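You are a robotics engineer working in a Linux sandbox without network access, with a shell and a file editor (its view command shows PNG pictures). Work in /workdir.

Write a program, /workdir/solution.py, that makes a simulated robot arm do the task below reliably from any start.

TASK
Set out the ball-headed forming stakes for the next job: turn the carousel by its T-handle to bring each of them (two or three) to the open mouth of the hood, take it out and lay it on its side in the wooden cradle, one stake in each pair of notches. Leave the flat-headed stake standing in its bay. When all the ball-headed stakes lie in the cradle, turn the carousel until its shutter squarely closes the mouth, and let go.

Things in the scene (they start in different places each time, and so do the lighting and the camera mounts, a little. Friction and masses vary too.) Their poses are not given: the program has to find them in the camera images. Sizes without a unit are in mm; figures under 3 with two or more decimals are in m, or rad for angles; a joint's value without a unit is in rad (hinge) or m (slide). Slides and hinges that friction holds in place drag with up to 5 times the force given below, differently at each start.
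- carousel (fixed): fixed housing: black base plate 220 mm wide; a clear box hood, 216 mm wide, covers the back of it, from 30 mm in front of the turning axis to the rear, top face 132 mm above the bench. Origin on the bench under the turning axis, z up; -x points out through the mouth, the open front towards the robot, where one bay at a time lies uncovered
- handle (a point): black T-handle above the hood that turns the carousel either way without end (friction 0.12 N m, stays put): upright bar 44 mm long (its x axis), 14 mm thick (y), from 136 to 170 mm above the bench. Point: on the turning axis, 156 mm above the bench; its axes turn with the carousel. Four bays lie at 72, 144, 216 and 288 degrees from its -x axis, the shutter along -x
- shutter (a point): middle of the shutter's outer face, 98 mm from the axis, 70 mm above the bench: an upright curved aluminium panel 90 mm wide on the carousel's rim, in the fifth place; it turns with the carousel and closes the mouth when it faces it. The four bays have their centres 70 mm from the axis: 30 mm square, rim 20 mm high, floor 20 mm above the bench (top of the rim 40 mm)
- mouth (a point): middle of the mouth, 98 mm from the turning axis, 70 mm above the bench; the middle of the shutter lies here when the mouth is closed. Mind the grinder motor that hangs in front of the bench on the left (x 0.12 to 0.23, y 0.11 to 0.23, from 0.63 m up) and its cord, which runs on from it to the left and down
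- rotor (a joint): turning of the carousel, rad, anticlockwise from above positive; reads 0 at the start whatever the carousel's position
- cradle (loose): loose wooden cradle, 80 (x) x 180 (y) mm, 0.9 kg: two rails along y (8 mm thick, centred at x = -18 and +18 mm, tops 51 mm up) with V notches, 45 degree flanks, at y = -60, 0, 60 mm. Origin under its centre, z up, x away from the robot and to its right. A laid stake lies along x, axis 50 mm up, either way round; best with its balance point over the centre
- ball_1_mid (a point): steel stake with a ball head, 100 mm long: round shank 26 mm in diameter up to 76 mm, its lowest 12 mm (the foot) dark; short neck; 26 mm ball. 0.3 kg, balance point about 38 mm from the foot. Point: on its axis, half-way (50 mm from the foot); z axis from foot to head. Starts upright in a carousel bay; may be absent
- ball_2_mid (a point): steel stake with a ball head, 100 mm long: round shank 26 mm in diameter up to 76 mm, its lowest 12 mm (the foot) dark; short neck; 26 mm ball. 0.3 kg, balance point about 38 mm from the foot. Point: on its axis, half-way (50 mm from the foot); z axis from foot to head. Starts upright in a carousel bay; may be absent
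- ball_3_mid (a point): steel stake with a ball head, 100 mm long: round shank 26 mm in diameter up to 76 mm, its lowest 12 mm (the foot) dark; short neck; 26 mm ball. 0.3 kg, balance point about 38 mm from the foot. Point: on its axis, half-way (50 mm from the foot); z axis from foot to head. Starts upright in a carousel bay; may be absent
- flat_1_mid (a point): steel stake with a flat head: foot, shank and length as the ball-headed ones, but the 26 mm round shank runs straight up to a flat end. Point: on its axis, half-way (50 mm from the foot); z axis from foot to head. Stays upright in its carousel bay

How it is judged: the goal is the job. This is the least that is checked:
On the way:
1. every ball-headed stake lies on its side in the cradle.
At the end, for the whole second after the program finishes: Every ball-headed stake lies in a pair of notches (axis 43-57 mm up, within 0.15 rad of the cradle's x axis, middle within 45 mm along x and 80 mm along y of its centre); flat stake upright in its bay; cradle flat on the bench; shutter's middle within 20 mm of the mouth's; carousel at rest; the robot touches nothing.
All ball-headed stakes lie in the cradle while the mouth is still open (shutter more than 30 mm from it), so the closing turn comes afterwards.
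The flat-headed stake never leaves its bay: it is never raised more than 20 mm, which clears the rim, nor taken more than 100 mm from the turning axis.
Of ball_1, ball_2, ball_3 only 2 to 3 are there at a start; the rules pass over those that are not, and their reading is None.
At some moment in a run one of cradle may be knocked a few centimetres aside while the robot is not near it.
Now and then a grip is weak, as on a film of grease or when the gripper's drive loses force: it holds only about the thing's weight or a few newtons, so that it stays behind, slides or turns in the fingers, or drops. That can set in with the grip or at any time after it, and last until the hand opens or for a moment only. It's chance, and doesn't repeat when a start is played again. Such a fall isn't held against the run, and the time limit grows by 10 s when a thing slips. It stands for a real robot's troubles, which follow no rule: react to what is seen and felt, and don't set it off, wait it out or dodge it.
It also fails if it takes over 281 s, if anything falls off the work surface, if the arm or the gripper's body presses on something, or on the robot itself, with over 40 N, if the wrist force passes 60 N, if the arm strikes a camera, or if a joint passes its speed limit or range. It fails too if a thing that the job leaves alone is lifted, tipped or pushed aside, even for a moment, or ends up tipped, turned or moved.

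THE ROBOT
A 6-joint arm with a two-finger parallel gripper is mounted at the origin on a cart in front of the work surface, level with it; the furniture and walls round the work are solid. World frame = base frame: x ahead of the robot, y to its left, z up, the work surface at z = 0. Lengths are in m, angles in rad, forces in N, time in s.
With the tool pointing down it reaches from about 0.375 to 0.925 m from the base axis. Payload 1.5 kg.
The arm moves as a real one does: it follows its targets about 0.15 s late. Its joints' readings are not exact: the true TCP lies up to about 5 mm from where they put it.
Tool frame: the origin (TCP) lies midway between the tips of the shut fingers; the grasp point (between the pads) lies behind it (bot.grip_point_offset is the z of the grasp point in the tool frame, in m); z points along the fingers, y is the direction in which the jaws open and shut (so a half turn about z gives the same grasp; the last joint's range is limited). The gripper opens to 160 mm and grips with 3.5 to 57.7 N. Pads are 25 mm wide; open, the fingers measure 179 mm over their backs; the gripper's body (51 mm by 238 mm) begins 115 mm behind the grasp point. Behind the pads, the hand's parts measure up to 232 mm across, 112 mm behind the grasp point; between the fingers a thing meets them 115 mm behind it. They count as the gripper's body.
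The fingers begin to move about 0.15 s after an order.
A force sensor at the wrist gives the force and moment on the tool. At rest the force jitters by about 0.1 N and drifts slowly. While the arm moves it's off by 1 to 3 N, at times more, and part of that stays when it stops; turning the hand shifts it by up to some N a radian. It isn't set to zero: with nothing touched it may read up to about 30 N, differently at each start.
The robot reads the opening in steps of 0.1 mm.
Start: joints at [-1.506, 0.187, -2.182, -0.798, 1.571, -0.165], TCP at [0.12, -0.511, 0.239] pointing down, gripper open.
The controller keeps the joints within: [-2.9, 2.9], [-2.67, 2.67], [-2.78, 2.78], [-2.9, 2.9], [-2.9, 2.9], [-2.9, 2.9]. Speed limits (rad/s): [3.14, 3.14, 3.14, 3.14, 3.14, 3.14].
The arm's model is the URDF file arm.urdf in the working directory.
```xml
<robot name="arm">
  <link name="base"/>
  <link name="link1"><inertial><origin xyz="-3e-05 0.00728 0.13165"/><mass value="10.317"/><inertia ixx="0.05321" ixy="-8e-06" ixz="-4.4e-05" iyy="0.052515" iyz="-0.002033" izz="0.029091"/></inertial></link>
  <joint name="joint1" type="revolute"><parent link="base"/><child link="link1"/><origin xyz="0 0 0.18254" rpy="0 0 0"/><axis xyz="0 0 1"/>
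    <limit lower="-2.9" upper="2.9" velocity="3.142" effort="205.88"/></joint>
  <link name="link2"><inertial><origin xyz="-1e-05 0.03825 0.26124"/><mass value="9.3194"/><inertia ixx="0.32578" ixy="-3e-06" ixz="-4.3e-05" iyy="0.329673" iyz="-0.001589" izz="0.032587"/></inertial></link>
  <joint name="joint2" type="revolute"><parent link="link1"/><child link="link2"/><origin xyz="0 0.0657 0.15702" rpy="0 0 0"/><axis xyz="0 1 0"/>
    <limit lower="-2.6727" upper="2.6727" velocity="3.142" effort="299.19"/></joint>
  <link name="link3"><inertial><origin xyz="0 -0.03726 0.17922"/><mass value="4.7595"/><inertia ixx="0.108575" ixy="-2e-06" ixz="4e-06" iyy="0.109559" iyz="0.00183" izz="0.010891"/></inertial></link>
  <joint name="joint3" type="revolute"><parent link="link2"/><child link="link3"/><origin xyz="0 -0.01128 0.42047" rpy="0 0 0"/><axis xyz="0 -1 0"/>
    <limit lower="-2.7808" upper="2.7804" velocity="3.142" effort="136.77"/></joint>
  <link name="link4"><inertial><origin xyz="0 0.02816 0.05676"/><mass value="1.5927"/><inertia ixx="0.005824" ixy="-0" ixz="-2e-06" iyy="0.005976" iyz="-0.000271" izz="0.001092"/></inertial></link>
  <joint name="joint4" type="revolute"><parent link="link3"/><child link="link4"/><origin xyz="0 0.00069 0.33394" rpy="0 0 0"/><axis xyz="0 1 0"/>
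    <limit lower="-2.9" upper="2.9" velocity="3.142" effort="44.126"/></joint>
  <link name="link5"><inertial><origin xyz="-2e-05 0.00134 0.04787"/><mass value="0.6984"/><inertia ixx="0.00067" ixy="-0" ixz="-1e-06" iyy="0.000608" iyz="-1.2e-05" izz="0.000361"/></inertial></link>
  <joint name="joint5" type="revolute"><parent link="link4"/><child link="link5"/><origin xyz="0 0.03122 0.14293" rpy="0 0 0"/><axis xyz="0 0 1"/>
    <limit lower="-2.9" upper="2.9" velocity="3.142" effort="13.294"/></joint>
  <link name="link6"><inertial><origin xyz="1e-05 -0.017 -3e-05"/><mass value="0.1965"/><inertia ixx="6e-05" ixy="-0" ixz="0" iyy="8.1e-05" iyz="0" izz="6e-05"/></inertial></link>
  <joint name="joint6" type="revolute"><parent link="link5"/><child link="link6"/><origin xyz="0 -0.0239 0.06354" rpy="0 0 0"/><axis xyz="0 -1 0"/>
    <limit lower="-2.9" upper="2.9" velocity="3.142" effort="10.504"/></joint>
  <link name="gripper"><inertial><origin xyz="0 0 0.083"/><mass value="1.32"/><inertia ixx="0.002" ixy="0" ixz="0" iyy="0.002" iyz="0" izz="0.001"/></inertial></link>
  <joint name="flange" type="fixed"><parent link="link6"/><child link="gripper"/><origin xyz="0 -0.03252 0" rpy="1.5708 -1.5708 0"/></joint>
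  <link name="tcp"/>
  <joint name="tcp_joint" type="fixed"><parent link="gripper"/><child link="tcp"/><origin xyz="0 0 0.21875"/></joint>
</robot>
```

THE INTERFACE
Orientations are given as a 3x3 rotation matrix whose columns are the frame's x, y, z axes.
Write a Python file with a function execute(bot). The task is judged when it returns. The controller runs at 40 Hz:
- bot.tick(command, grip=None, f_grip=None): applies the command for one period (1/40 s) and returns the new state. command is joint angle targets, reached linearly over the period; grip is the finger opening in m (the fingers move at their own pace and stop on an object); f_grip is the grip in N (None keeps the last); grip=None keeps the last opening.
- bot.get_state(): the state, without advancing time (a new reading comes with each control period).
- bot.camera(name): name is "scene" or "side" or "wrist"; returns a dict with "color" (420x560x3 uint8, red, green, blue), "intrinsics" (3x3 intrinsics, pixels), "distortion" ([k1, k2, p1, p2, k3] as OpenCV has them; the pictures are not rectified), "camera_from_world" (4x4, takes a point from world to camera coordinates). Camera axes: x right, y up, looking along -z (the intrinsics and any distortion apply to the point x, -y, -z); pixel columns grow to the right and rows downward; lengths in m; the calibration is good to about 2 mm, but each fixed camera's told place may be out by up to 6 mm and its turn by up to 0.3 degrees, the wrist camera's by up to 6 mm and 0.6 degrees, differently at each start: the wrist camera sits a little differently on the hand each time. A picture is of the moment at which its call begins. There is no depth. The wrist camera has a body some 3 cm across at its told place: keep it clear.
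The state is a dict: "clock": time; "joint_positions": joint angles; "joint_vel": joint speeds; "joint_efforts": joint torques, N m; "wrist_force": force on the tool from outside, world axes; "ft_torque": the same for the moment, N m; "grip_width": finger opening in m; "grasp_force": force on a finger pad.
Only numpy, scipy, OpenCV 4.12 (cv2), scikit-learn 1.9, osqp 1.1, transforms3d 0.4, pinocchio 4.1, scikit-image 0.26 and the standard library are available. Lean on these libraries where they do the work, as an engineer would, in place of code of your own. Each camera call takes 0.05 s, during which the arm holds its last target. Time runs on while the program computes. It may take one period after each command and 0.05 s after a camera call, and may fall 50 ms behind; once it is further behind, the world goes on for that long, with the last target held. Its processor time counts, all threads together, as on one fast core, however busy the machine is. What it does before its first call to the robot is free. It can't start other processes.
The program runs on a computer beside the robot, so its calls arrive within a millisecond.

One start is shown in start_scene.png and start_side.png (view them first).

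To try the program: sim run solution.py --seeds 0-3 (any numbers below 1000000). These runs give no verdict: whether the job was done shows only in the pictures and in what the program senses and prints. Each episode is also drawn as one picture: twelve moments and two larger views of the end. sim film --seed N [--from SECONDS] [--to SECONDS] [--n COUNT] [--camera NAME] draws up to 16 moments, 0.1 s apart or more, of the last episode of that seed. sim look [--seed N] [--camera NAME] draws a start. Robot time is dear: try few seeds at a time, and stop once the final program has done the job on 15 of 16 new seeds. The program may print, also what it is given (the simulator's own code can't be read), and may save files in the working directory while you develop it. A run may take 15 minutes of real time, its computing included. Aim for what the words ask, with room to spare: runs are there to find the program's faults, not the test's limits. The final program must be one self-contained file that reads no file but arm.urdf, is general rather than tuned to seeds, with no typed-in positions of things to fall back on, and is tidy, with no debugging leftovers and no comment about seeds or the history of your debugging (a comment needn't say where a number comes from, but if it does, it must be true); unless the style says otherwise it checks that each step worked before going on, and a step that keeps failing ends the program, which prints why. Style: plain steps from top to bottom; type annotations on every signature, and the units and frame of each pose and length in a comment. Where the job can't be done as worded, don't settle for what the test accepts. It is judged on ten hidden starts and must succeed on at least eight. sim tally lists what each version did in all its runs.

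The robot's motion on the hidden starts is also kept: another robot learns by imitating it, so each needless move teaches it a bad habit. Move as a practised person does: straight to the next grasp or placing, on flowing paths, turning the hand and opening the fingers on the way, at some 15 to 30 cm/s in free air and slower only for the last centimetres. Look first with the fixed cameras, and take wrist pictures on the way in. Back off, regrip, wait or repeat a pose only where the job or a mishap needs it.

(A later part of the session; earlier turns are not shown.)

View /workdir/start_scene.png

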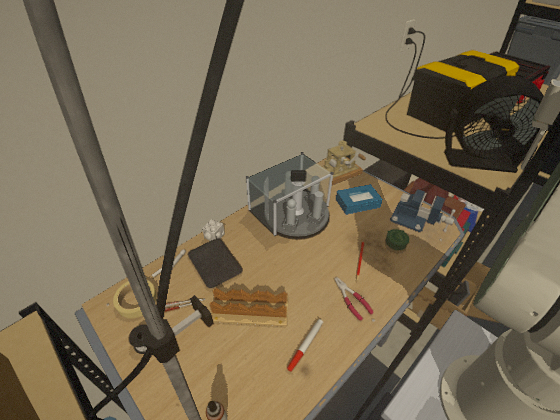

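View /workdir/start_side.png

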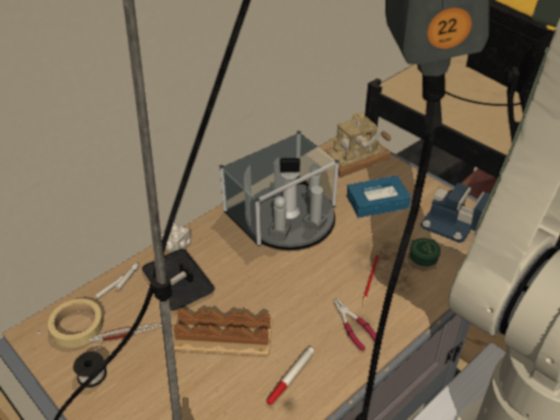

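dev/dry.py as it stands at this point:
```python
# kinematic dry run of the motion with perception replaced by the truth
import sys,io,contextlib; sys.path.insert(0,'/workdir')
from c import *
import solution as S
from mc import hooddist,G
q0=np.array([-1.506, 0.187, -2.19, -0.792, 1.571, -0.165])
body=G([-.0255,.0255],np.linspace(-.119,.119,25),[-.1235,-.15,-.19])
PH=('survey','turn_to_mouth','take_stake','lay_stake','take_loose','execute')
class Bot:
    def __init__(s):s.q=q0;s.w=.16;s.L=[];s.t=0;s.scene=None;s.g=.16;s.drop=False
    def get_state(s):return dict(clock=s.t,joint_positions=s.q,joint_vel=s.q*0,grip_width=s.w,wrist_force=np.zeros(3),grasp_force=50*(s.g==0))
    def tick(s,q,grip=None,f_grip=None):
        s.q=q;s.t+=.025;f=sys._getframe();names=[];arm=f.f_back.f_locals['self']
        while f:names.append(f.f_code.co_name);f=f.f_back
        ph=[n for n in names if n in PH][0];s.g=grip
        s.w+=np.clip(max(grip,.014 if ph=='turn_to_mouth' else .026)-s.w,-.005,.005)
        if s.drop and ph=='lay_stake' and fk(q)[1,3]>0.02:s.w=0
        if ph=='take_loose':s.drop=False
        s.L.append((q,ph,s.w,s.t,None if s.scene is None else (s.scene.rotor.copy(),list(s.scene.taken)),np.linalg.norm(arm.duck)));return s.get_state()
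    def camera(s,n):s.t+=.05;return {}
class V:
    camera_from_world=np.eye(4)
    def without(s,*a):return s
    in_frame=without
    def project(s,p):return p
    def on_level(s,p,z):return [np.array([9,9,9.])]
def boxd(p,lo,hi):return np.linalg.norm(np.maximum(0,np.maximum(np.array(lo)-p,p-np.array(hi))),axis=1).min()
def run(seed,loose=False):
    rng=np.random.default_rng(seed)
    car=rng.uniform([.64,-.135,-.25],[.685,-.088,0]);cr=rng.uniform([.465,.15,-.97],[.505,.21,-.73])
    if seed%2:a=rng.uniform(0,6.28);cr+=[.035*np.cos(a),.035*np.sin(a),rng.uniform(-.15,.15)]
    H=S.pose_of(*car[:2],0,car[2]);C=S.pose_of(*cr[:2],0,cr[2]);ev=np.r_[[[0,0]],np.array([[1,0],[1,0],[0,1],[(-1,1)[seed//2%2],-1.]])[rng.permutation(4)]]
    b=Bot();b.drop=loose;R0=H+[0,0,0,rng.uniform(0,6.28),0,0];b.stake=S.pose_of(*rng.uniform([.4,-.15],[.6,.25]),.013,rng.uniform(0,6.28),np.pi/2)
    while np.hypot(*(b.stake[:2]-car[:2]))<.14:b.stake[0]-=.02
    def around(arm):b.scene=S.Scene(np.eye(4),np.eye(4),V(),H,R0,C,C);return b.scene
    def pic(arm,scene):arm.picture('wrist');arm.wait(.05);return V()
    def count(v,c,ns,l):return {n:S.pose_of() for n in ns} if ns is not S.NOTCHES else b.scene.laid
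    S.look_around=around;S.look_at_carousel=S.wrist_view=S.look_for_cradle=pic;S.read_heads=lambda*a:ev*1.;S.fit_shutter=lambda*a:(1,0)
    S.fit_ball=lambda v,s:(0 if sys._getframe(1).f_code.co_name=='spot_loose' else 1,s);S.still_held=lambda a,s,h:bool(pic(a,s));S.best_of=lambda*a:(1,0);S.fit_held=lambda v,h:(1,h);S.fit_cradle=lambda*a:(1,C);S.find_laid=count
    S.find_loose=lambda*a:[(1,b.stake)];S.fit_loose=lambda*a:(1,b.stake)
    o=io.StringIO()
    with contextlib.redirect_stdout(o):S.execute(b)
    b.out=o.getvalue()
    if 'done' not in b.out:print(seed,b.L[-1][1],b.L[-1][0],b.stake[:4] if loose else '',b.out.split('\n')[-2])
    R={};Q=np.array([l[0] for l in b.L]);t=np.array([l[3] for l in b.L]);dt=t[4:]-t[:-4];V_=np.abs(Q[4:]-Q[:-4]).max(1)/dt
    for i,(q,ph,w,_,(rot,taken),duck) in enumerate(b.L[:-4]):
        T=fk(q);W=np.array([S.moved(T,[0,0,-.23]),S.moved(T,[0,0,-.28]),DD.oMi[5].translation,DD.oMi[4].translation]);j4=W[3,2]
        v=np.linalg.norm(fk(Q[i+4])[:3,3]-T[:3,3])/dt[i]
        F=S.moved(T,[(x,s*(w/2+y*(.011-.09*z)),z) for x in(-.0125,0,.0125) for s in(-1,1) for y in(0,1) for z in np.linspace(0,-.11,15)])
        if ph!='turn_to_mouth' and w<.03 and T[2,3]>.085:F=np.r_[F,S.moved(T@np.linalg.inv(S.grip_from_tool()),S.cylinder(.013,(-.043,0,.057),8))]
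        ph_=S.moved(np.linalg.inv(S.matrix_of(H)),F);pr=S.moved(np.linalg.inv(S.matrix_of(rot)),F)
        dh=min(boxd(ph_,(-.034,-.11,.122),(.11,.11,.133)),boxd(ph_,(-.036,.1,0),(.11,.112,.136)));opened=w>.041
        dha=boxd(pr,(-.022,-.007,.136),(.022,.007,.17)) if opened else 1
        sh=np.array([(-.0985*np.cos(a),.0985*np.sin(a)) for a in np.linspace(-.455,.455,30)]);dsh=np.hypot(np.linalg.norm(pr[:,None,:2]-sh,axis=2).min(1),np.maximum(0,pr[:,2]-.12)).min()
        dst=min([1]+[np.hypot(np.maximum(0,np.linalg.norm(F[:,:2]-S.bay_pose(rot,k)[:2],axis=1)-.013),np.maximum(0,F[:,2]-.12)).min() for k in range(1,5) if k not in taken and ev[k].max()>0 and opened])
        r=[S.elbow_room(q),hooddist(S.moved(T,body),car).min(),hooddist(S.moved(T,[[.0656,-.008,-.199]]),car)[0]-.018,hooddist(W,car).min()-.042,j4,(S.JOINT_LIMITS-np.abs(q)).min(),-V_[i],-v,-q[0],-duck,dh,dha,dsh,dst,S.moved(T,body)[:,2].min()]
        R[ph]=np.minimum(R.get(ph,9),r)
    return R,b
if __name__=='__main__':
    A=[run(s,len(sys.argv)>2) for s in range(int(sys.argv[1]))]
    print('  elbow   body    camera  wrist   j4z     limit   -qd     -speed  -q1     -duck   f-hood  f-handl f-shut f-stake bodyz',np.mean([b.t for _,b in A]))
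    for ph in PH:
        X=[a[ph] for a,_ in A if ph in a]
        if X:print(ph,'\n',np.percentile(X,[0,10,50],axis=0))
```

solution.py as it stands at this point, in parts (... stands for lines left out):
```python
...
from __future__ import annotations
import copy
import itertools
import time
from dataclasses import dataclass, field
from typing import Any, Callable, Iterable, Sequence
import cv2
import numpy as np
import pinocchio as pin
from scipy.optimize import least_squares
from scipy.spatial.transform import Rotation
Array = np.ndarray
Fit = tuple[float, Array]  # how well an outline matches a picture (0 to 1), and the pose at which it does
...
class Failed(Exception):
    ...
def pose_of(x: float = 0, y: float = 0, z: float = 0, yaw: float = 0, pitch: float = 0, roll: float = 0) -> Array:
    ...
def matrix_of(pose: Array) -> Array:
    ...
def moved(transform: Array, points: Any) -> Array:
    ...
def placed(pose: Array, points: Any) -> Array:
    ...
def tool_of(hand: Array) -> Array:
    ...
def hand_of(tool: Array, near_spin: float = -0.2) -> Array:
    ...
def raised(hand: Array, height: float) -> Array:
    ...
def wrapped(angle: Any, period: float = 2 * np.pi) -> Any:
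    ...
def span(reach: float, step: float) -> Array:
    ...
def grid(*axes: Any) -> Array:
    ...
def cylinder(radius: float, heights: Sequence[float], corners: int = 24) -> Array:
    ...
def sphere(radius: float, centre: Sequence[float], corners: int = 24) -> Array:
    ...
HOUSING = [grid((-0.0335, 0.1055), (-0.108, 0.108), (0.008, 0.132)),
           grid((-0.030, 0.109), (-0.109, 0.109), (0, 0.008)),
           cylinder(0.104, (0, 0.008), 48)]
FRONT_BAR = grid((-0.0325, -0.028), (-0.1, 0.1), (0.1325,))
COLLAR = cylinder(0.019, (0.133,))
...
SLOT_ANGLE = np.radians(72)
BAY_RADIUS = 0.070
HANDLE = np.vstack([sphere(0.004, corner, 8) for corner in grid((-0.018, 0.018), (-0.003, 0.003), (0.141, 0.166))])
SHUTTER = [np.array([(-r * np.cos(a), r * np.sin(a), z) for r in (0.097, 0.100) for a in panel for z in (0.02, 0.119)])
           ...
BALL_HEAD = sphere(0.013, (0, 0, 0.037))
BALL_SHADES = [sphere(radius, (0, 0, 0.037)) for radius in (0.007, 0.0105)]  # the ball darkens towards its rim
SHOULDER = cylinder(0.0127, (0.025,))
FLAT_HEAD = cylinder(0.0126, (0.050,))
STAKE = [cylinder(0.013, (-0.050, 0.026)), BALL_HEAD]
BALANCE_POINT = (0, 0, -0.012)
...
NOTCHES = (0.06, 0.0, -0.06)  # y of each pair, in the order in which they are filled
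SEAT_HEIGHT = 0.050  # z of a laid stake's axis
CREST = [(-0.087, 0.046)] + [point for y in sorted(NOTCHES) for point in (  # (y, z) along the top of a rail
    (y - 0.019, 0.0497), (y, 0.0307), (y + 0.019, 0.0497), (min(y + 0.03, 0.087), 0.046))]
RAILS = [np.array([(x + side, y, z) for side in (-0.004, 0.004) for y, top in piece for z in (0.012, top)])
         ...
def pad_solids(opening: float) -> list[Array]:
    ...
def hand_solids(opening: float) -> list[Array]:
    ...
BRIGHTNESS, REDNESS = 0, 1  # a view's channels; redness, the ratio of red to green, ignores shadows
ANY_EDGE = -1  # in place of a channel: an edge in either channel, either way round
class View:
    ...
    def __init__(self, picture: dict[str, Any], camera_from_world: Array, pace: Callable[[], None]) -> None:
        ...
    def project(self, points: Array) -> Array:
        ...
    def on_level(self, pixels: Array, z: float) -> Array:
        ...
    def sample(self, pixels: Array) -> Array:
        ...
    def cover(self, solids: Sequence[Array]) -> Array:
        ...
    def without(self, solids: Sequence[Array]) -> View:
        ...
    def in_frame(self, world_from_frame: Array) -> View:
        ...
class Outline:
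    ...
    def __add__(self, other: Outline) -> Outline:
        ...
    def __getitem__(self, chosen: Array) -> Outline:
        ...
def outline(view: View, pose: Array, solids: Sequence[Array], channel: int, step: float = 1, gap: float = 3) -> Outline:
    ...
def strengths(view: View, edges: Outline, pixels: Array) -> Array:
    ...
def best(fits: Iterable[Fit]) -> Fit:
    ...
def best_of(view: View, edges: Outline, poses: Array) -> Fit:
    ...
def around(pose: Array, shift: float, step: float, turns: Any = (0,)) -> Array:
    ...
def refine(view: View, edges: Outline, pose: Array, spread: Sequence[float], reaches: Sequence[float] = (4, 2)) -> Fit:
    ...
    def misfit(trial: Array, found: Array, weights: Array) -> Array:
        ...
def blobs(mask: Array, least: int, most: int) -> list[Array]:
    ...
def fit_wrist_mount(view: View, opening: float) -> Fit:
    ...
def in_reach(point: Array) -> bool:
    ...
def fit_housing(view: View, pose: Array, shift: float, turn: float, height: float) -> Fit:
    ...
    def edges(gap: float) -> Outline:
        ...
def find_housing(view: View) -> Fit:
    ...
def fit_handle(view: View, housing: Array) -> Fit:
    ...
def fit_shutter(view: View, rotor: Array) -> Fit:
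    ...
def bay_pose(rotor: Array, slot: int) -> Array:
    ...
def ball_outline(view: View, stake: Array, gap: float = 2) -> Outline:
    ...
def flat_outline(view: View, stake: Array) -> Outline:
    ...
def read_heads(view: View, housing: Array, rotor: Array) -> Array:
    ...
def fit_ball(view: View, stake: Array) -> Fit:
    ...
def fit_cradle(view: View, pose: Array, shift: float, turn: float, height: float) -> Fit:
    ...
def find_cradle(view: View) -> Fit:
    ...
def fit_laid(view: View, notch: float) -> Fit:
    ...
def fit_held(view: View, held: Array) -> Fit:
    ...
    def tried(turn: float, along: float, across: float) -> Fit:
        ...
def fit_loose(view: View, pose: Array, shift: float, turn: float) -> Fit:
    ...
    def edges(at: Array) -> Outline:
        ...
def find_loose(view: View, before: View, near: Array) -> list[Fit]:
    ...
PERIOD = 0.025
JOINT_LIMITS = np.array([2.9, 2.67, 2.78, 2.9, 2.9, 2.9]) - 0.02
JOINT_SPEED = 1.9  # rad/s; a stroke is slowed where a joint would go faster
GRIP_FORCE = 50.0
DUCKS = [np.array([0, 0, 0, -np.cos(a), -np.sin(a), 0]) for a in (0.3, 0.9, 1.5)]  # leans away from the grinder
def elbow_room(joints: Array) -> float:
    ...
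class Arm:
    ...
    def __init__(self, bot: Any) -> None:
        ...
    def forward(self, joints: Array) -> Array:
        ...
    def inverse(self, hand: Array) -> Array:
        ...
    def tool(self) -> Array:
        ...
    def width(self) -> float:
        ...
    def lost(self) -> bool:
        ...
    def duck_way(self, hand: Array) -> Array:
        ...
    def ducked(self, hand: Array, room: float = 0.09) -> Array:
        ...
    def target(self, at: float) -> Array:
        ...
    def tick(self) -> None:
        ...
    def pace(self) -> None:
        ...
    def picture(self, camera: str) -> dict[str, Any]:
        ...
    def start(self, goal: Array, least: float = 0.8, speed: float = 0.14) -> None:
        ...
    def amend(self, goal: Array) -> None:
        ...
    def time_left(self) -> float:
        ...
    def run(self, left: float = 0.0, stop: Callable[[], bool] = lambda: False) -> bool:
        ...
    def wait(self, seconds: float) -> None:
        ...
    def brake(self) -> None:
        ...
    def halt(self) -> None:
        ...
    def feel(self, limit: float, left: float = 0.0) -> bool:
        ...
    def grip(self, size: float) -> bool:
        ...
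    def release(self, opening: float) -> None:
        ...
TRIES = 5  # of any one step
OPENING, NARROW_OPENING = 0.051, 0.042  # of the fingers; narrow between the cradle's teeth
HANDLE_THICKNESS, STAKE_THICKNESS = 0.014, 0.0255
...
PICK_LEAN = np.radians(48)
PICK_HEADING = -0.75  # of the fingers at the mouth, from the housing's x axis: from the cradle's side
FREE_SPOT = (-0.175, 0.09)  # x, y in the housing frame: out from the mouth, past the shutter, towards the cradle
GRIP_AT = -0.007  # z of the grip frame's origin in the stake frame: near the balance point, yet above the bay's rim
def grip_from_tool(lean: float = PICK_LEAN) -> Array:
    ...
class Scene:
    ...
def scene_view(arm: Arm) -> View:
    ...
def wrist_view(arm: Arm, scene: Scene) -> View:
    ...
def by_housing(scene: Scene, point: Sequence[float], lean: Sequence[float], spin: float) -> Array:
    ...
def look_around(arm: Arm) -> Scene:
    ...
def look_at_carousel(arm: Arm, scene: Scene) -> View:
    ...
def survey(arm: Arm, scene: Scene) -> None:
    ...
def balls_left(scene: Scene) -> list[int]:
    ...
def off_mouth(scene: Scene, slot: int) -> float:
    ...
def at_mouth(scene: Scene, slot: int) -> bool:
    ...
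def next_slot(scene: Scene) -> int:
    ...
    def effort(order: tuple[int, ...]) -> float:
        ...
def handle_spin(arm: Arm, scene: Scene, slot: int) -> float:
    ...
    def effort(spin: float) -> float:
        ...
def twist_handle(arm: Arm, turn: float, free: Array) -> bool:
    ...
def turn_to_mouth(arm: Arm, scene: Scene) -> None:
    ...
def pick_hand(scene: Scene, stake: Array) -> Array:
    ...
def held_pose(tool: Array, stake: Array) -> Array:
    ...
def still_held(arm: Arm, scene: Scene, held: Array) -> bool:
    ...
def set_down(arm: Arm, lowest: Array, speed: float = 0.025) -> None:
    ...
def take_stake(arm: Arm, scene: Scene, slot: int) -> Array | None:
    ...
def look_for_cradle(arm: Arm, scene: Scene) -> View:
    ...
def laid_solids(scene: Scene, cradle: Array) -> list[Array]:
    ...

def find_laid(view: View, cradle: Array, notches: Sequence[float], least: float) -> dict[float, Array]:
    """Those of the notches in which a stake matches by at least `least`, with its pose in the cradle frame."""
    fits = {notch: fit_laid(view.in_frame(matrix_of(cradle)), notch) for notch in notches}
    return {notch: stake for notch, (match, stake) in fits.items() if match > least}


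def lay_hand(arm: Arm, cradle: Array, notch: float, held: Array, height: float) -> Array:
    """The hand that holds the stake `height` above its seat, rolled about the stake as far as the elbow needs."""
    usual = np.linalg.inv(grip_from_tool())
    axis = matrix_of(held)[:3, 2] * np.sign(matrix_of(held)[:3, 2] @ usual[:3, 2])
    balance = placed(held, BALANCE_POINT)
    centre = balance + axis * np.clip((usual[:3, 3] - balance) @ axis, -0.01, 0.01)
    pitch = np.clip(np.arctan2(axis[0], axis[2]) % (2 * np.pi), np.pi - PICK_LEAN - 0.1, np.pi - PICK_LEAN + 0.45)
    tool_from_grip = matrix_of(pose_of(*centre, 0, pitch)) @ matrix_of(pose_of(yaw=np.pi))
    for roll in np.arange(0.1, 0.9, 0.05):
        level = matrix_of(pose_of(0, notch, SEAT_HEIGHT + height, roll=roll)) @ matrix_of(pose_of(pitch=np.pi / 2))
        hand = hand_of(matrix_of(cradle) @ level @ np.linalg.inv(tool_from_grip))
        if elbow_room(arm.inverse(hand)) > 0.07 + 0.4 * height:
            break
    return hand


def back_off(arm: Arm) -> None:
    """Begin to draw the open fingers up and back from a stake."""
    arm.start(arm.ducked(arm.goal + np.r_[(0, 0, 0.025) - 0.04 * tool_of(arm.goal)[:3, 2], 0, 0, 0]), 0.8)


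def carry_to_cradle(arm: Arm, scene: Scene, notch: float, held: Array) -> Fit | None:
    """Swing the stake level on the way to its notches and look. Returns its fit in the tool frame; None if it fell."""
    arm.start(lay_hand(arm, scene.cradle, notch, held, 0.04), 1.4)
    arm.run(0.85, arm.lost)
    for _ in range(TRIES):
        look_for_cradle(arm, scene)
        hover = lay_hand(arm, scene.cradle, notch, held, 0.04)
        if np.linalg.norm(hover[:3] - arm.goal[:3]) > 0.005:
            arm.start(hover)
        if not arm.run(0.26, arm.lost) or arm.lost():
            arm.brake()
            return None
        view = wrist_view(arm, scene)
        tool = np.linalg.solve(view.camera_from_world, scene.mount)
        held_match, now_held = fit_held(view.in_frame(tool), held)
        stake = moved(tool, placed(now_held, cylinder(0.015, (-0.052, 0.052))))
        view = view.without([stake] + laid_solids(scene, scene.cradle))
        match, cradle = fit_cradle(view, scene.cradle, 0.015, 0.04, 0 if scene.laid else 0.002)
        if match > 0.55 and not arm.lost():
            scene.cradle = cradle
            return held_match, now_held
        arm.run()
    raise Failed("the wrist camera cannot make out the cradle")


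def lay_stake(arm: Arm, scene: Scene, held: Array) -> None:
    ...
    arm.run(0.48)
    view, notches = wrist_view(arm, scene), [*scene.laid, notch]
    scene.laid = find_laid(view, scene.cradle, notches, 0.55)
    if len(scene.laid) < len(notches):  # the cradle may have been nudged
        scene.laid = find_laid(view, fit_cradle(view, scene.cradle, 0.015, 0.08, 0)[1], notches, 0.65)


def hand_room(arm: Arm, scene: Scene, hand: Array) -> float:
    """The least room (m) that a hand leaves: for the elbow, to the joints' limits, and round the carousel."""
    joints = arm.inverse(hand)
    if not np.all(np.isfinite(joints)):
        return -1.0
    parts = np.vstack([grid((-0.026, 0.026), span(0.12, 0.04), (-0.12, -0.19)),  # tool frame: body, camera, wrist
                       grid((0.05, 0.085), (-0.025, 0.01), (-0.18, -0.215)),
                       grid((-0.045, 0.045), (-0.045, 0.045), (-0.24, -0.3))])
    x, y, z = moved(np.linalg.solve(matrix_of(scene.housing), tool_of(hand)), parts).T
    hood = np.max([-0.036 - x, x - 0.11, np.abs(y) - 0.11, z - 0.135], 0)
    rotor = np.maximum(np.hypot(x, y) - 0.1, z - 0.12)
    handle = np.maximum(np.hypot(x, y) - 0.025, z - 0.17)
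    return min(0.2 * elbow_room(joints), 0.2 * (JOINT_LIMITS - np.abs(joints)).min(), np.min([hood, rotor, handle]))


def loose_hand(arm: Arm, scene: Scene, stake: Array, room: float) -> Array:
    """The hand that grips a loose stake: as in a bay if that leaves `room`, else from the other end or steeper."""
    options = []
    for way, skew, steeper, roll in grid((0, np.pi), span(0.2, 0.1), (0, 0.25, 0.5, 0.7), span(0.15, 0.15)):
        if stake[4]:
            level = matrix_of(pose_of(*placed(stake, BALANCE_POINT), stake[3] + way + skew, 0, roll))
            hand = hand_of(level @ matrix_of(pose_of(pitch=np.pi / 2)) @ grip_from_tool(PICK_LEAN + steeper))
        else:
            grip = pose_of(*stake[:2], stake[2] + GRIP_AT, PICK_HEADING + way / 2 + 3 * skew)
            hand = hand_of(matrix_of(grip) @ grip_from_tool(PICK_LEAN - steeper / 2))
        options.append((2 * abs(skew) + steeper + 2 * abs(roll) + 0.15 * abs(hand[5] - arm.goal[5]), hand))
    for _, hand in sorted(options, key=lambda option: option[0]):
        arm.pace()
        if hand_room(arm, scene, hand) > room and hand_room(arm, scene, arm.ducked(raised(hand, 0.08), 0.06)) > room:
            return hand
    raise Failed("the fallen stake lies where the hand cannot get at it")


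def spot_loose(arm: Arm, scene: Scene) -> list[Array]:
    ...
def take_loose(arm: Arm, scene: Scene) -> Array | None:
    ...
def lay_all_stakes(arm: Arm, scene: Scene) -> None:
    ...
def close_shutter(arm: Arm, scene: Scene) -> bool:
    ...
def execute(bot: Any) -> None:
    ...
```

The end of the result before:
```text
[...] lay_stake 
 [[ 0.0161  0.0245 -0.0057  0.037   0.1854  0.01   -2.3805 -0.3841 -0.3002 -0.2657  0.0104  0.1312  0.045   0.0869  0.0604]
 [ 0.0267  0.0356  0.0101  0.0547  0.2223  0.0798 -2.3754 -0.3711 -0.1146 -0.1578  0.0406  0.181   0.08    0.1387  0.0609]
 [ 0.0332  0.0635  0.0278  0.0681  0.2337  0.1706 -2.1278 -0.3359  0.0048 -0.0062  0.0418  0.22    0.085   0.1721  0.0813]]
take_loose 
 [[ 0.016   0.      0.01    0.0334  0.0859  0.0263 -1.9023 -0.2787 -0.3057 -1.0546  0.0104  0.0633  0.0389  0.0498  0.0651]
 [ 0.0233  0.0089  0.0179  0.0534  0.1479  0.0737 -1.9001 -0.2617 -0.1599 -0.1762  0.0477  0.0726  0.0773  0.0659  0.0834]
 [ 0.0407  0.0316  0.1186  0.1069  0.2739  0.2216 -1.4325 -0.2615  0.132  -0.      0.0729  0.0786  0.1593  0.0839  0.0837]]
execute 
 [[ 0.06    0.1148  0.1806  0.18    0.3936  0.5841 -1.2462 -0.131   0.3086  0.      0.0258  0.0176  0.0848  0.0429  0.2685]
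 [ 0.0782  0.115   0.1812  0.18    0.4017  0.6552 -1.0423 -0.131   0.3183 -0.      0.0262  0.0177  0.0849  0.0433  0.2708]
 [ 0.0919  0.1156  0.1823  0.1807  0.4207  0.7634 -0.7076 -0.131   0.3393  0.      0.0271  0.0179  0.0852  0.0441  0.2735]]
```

```bash
cd /workdir && cat > dev/camchk.py <<'E'
from dry import *
for loose in (False,True):
  for seed in range(120 if not loose else 60):
    R,b=run(seed,loose)
    for ph,r in R.items():
        if r[2]<.007 or r[1]<.004:
            car=b.scene.housing[[0,1,3]];L=[(hooddist(S.moved(fk(l[0]),[[.0656,-.008,-.199]]),car)[0]-.018,l[3],l[0]) for l in b.L if l[1]==ph];m=min(L,key=lambda x:x[0])
            cam=S.moved(np.linalg.inv(S.matrix_of(b.scene.housing)),S.moved(fk(m[2]),[[.0656,-.008,-.199]]))[0]
            print(loose,seed,ph,r[1:3].round(4),'t',round(m[1],1),'hand',S.hand_of(fk(m[2])).round(2),'cam',cam.round(3),'cr',b.scene.cradle[[0,1,3]].round(3),car.round(3))
E
python dev/camchk.py; sed -n 1,30p dev/mc.py
```

```text
False 1 lay_stake [0.0448 0.0036] t 13.7 hand [ 0.56  0.18  0.04  0.4  -0.62 -0.86] cam [-0.017  0.128  0.147] cr [ 0.519  0.138 -0.896] [ 0.663 -0.09  -0.214]
False 11 lay_stake [0.0631 0.0058] t 22.9 hand [ 0.5   0.17  0.08  0.41 -0.78 -0.82] cam [-0.044  0.115  0.156] cr [ 0.498  0.174 -0.858] [ 0.646 -0.112 -0.1  ]
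False 11 turn_to_mouth [0.0392 0.0057] t 22.9 hand [ 0.5   0.17  0.08  0.4  -0.8  -0.82] cam [-0.043  0.113  0.157] cr [ 0.498  0.174 -0.858] [ 0.646 -0.112 -0.1  ]
False 34 lay_stake [0.053  0.0069] t 25.7 hand [ 0.49  0.18  0.07  0.43 -0.73 -0.72] cam [-0.05   0.114  0.155] cr [ 0.491  0.179 -0.781] [ 0.64  -0.094 -0.189]
False 53 turn_to_mouth [0.0366 0.0035] t 38.9 hand [ 0.49  0.07  0.09  0.47 -0.67 -0.72] cam [-0.032  0.023  0.184] cr [ 0.517  0.125 -0.753] [ 0.641 -0.101 -0.167]
False 53 lay_stake [ 0.0306 -0.0057] t 25.5 hand [ 0.51  0.13  0.04  0.48 -0.56 -0.71] cam [-0.016  0.104  0.147] cr [ 0.517  0.125 -0.753] [ 0.641 -0.101 -0.167]
False 61 lay_stake [0.0241 0.    ] t 38.6 hand [ 0.49  0.13  0.04  0.56 -0.48 -0.56] cam [-0.03   0.123  0.148] cr [ 0.528  0.175 -0.596] [ 0.657 -0.099 -0.082]
False 73 lay_stake [0.0545 0.0057] t 13.8 hand [ 0.57  0.17  0.04  0.29 -0.68 -1.02] cam [-0.025  0.13   0.147] cr [ 0.526  0.135 -1.061] [ 0.662 -0.121 -0.183]
False 94 turn_to_mouth [0.0427 0.0068] t 15.2 hand [ 0.52  0.19  0.09  0.37 -0.87 -0.87] cam [-0.035  0.118  0.158] cr [ 0.467  0.17  -0.907] [ 0.651 -0.098 -0.069]
False 112 turn_to_mouth [0.0397 0.0061] t 14.9 hand [ 0.52  0.18  0.09  0.41 -0.82 -0.81] cam [-0.023  0.115  0.159] cr [ 0.466  0.155 -0.851] [ 0.645 -0.095 -0.05 ]
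True 1 lay_stake [0.0441 0.0036] t 24.7 hand [ 0.56  0.18  0.04  0.4  -0.62 -0.86] cam [-0.017  0.128  0.147] cr [ 0.519  0.138 -0.896] [ 0.663 -0.09  -0.214]
True 11 lay_stake [0.0631 0.0058] t 30.5 hand [ 0.5   0.17  0.08  0.41 -0.78 -0.82] cam [-0.044  0.115  0.156] cr [ 0.498  0.174 -0.858] [ 0.646 -0.112 -0.1  ]
True 11 turn_to_mouth [0.0392 0.0057] t 30.6 hand [ 0.5   0.17  0.08  0.4  -0.8  -0.82] cam [-0.043  0.113  0.157] cr [ 0.498  0.174 -0.858] [ 0.646 -0.112 -0.1  ]
13 lay_stake [-0.3881  0.9029 -2.3925 -1.6624  1.9786  0.3068] [ 0.5227 -0.117   0.013   2.7524] stopped: cannot get the next stake into the cradle
True 34 lay_stake [0.053  0.0069] t 34.4 hand [ 0.49  0.18  0.07  0.43 -0.73 -0.72] cam [-0.05   0.114  0.155] cr [ 0.491  0.179 -0.781] [ 0.64  -0.094 -0.189]
True 45 take_loose [0.     0.1085] t 16.6 hand [ 0.57  0.14  0.05  0.35 -0.33  0.18] cam [0.022 0.211 0.211] cr [ 0.507  0.147 -0.755] [ 0.666 -0.11  -0.059]
True 53 turn_to_mouth [0.0366 0.0035] t 47.3 hand [ 0.49  0.07  0.09  0.47 -0.67 -0.72] cam [-0.032  0.023  0.184] cr [ 0.517  0.125 -0.753] [ 0.641 -0.101 -0.167]
True 53 lay_stake [ 0.0306 -0.0057] t 33.9 hand [ 0.51  0.13  0.04  0.48 -0.56 -0.71] cam [-0.016  0.104  0.147] cr [ 0.517  0.125 -0.753] [ 0.641 -0.101 -0.167]
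from c import *
from ex2 import ik,ori
from scipy.spatial.transform import Rotation as Ro
import itertools
rng=np.random.default_rng(0)
def lim(q1): return np.interp(q1,[-.55,-.45,-.27,-.12,.3],[0,.4,.54,.62,.8])
G=lambda *a:np.array(list(itertools.product(*a)))
body=G([-.0255,.0255],np.linspace(-.119,.119,25),[-.1235,-.15,-.19])
def hooddist(P,car):
    c,s=np.cos(car[2]),np.sin(car[2]);p=P-[car[0],car[1],0];p=np.c_[p[:,0]*c+p[:,1]*s,-p[:,0]*s+p[:,1]*c,p[:,2]]
    d1=np.linalg.norm(np.maximum(0,np.maximum([-.035,-.11,0]-p,p-[.11,.11,.135])),axis=1)
    r=np.hypot(p[:,0],p[:,1])
    d2=np.hypot(np.maximum(0,r-.1),np.maximum(0,p[:,2]-.122));d3=np.hypot(np.maximum(0,r-.023),np.maximum(0,p[:,2]-.17))
    return np.minimum(d1,np.minimum(d2,d3))
def ev(p,R,car,q0):
    q=ik(p,R,q0);fk(q)
    W=np.array([p+R@[0,0,-.23],p+R@[0,0,-.28],DD.oMi[5].translation,DD.oMi[4].translation])
    return np.r_[q,q[1]-lim(q[0]),hooddist(body@R.T+p,car).min(),hooddist((p+R@[.0656,-.008,-.199])[None],car)[0]-.018,hooddist(W,car).min()-.042]
S=[]
for i in range(300):
    car=rng.uniform([.64,-.135,-.25],[.685,-.088,0]);cr=rng.uniform([.465,.15,-.97],[.505,.21,-.73])
    if i%2:a=rng.uniform(0,6.28);cr+=[.035*np.cos(a),.035*np.sin(a),rng.uniform(-.15,.15)]
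    S.append((car,cr))
if __name__=='__main__':
  print('q1..q6, elbow margin, body, camera, wrist')
  for b,phi,cam in itertools.product((40,45,50),(0,12,20),(0,)):
    O=[]
    for car,cr in S:
      for n in(-.06,.06,0):
        Rc=Ro.from_euler('z',cr[2]).as_matrix();R=Rc@Ro.from_euler('x',np.radians(phi)).as_matrix()@ori(np.pi,np.radians(b),np.pi+cam)
```

```bash
cd /workdir && python - <<'E'
s=open('solution.py').read()
def rep(a,b):
    global s
    assert s.count(a)==1,a
    s=s.replace(a,b)
def between(a,b,new):
    global s
    i=s.index(a);j=s.index(b,i);s=s[:i]+new+s[j:]
between('def hand_room(','def loose_hand(','''def hand_room(arm: Arm, scene: Scene, hand: Array) -> float:
    """The least room (m) that a hand leaves round the carousel, for the elbow and to the joints' limits."""
    joints = arm.inverse(hand)
    if not np.all(np.isfinite(joints)):
        return -1.0
    return min(carousel_room(scene, hand), 0.2 * elbow_room(joints), 0.2 * (JOINT_LIMITS - np.abs(joints)).min())


''')
between('def lay_hand(','def back_off(','''def carousel_room(scene: Scene, hand: Array) -> float:
    """The distance (m) between the carousel and the gripper's body, the wrist or the wrist camera."""
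    balls = np.vstack([grid((-0.026, 0.026), span(0.12, 0.02), (-0.122, -0.19), [0]),  # centre (tool frame), radius
                       grid([0], [0], (-0.23, -0.28), [0.045]),
                       np.r_[np.linalg.inv(scene.told_mount)[:3, 3], 0.018]])
    x, y, z = moved(np.linalg.solve(matrix_of(scene.housing), tool_of(hand)), balls[:, :3]).T
    hood = np.abs(x - 0.037) - 0.073, np.abs(y) - 0.11, z - 0.135
    rotor = np.hypot(x, y) - 0.1, z - 0.12
    handle = np.hypot(x, y) - 0.023, z - 0.17
    return min((np.linalg.norm(np.maximum(part, 0), axis=0) - balls[:, 3]).min() for part in (hood, rotor, handle))


def lay_hand(arm: Arm, scene: Scene, notch: float, held: Array, height: float) -> Array:
    """The hand that holds the stake `height` above its seat.

    It is rolled about the stake as far as the elbow needs, and tipped up as far as the camera needs to clear the hood.
    """
    usual = np.linalg.inv(grip_from_tool())
    axis = matrix_of(held)[:3, 2] * np.sign(matrix_of(held)[:3, 2] @ usual[:3, 2])
    balance = placed(held, BALANCE_POINT)
    centre = balance + axis * np.clip((usual[:3, 3] - balance) @ axis, -0.01, 0.01)
    pitch = np.clip(np.arctan2(axis[0], axis[2]) % (2 * np.pi), np.pi - PICK_LEAN - 0.1, np.pi - PICK_LEAN + 0.45)
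    for tip in (0, 0.05, 0.1, 0.15, 0.2):
        tool_from_grip = matrix_of(pose_of(*centre, 0, pitch - tip)) @ matrix_of(pose_of(yaw=np.pi))
        for roll in np.arange(0.1, 0.9, 0.05):
            level = matrix_of(pose_of(0, notch, SEAT_HEIGHT + height, roll=roll)) @ matrix_of(pose_of(pitch=np.pi / 2))
            hand = hand_of(matrix_of(scene.cradle) @ level @ np.linalg.inv(tool_from_grip))
            if elbow_room(arm.inverse(hand)) > 0.07 + 0.4 * height:
                break
        if carousel_room(scene, hand) > 0.011 + 0.2 * height:
            break
        arm.pace()
    return hand


''')
s=s.replace("lay_hand(arm, scene.cradle, notch","lay_hand(arm, scene, notch")
open('solution.py','w').write(s)
d=open('dev/dry.py').read().replace("S.Scene(np.eye(4),np.eye(4)","S.Scene(S.matrix_of(S.pose_of(-.0656,.008,.199)),np.eye(4)")
open('dev/dry.py','w').write(d)
E
python dev/camchk.py; python dev/dry.py 80 | tail -18; python - <<'E'
import sys;sys.path.insert(0,'/workdir/dev')
import os;os.chdir('/workdir')
from dry import *
o=S.lay_hand;T=[]
def g(arm,scene,notch,held,h):
    r=o(arm,scene,notch,held,h)
    if h==0:
        M=np.linalg.solve(S.matrix_of(scene.cradle),S.tool_of(r));T.append(((M@S.matrix_of(held))[2,2],abs(M[2,1])))
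    return r
S.lay_hand=g
for s in range(80):run(s)
print(np.percentile(np.array(T),[0,25,50,75,90,97,100],axis=0).T)
E
```

```text
False 11 lay_stake [0.0631 0.0058] t 22.9 hand [ 0.5   0.17  0.08  0.41 -0.78 -0.82] cam [-0.044  0.115  0.156] cr [ 0.498  0.174 -0.858] [ 0.646 -0.112 -0.1  ]
False 11 turn_to_mouth [0.0392 0.0057] t 22.9 hand [ 0.5   0.17  0.08  0.4  -0.8  -0.82] cam [-0.043  0.113  0.157] cr [ 0.498  0.174 -0.858] [ 0.646 -0.112 -0.1  ]
False 34 lay_stake [0.053  0.0069] t 25.7 hand [ 0.49  0.18  0.07  0.43 -0.73 -0.72] cam [-0.05   0.114  0.155] cr [ 0.491  0.179 -0.781] [ 0.64  -0.094 -0.189]
False 53 turn_to_mouth [0.0391 0.0056] t 38.9 hand [ 0.49  0.07  0.09  0.42 -0.71 -0.72] cam [-0.038  0.017  0.184] cr [ 0.517  0.125 -0.753] [ 0.641 -0.101 -0.167]
False 94 turn_to_mouth [0.0427 0.0068] t 15.2 hand [ 0.52  0.19  0.09  0.37 -0.87 -0.87] cam [-0.035  0.118  0.158] cr [ 0.467  0.17  -0.907] [ 0.651 -0.098 -0.069]
False 112 turn_to_mouth [0.0397 0.0061] t 14.9 hand [ 0.52  0.18  0.09  0.41 -0.82 -0.81] cam [-0.023  0.115  0.159] cr [ 0.466  0.155 -0.851] [ 0.645 -0.095 -0.05 ]
True 11 lay_stake [0.0631 0.0058] t 30.5 hand [ 0.5   0.17  0.08  0.41 -0.78 -0.82] cam [-0.044  0.115  0.156] cr [ 0.498  0.174 -0.858] [ 0.646 -0.112 -0.1  ]
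True 11 turn_to_mouth [0.0392 0.0057] t 30.6 hand [ 0.5   0.17  0.08  0.4  -0.8  -0.82] cam [-0.043  0.113  0.157] cr [ 0.498  0.174 -0.858] [ 0.646 -0.112 -0.1  ]
13 lay_stake [-0.3881  0.9029 -2.3925 -1.6624  1.9786  0.3068] [ 0.5227 -0.117   0.013   2.7524] stopped: cannot get the next stake into the cradle
True 34 lay_stake [0.053  0.0069] t 34.4 hand [ 0.49  0.18  0.07  0.43 -0.73 -0.72] cam [-0.05   0.114  0.155] cr [ 0.491  0.179 -0.781] [ 0.64  -0.094 -0.189]
True 45 take_loose [0.     0.1085] t 16.6 hand [ 0.57  0.14  0.05  0.35 -0.33  0.18] cam [0.022 0.211 0.211] cr [ 0.507  0.147 -0.755] [ 0.666 -0.11  -0.059]
True 53 turn_to_mouth [0.0391 0.0056] t 47.3 hand [ 0.49  0.07  0.09  0.42 -0.71 -0.72] cam [-0.038  0.017  0.184] cr [ 0.517  0.125 -0.753] [ 0.641 -0.101 -0.167]
 [ 0.1683  0.1709  0.2414  0.2433  0.384   0.3832 -0.7919 -0.3209  0.6861 -0.      0.0573  0.0813  0.0682  0.0752  0.2324]
 [ 0.1751  0.1744  0.2433  0.2465  0.3893  0.4396 -0.7398 -0.3153  0.721  -0.      0.0601  0.0871  0.1448  0.0798  0.2329]]
turn_to_mouth 
 [[ 0.0295  0.0193  0.0056  0.0491  0.3352  0.2111 -1.9017 -0.3394 -0.0163 -0.0407  0.01    0.0122  0.0507  0.0296  0.0648]
 [ 0.0436  0.0312  0.0136  0.0564  0.3542  0.3828 -1.9009 -0.3287  0.0468 -0.      0.01    0.0125  0.0547  0.0296  0.0796]
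 [ 0.0583  0.0431  0.0228  0.065   0.3678  0.4368 -1.775  -0.3083  0.0945 -0.      0.01    0.0126  0.0797  0.0296  0.0953]]
take_stake 
 [[ 0.0273  0.0276  0.1087  0.1063  0.0982  0.14   -1.949  -0.2387 -0.0839 -0.0328  0.0096  0.0128  0.0342  0.01    0.1187]
 [ 0.0529  0.0307  0.11    0.1089  0.1027  0.2076 -1.9057 -0.2383 -0.0656 -0.      0.0111  0.0142  0.0397  0.01    0.1187]
 [ 0.0711  0.0307  0.11    0.1089  0.1155  0.3009 -1.9002 -0.2375 -0.0052 -0.      0.0111  0.0149  0.0397  0.01    0.1187]]
lay_stake 
 [[ 0.0171  0.0241  0.0058  0.049   0.2213  0.0814 -2.3831 -0.3563 -0.0614 -0.1312  0.0405  0.1361  0.0677  0.0895  0.0608]
 [ 0.0306  0.0582  0.011   0.0548  0.225   0.1311 -2.3772 -0.3394 -0.0281 -0.0158  0.0417  0.181   0.08    0.1387  0.0669]
 [ 0.0515  0.0806  0.0274  0.0665  0.2362  0.1739 -2.029  -0.3267  0.021  -0.      0.0418  0.2181  0.085   0.1721  0.0814]]
execute 
 [[ 0.06    0.1148  0.1806  0.18    0.3936  0.5841 -1.2462 -0.131   0.3086  0.      0.0258  0.0176  0.0848  0.0429  0.2685]
 [ 0.0787  0.115   0.1812  0.18    0.4018  0.6586 -1.0397 -0.131   0.3167 -0.      0.0263  0.0177  0.0849  0.0433  0.2708]
 [ 0.0921  0.1156  0.1824  0.1807  0.4207  0.7639 -0.7073 -0.131   0.3366 -0.      0.0272  0.0179  0.0853  0.0442  0.2737]]
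[[0.     0.     0.     0.     0.     0.     0.0993]
 [0.0998 0.0998 0.0998 0.1987 0.2955 0.3429 0.3894]]
```

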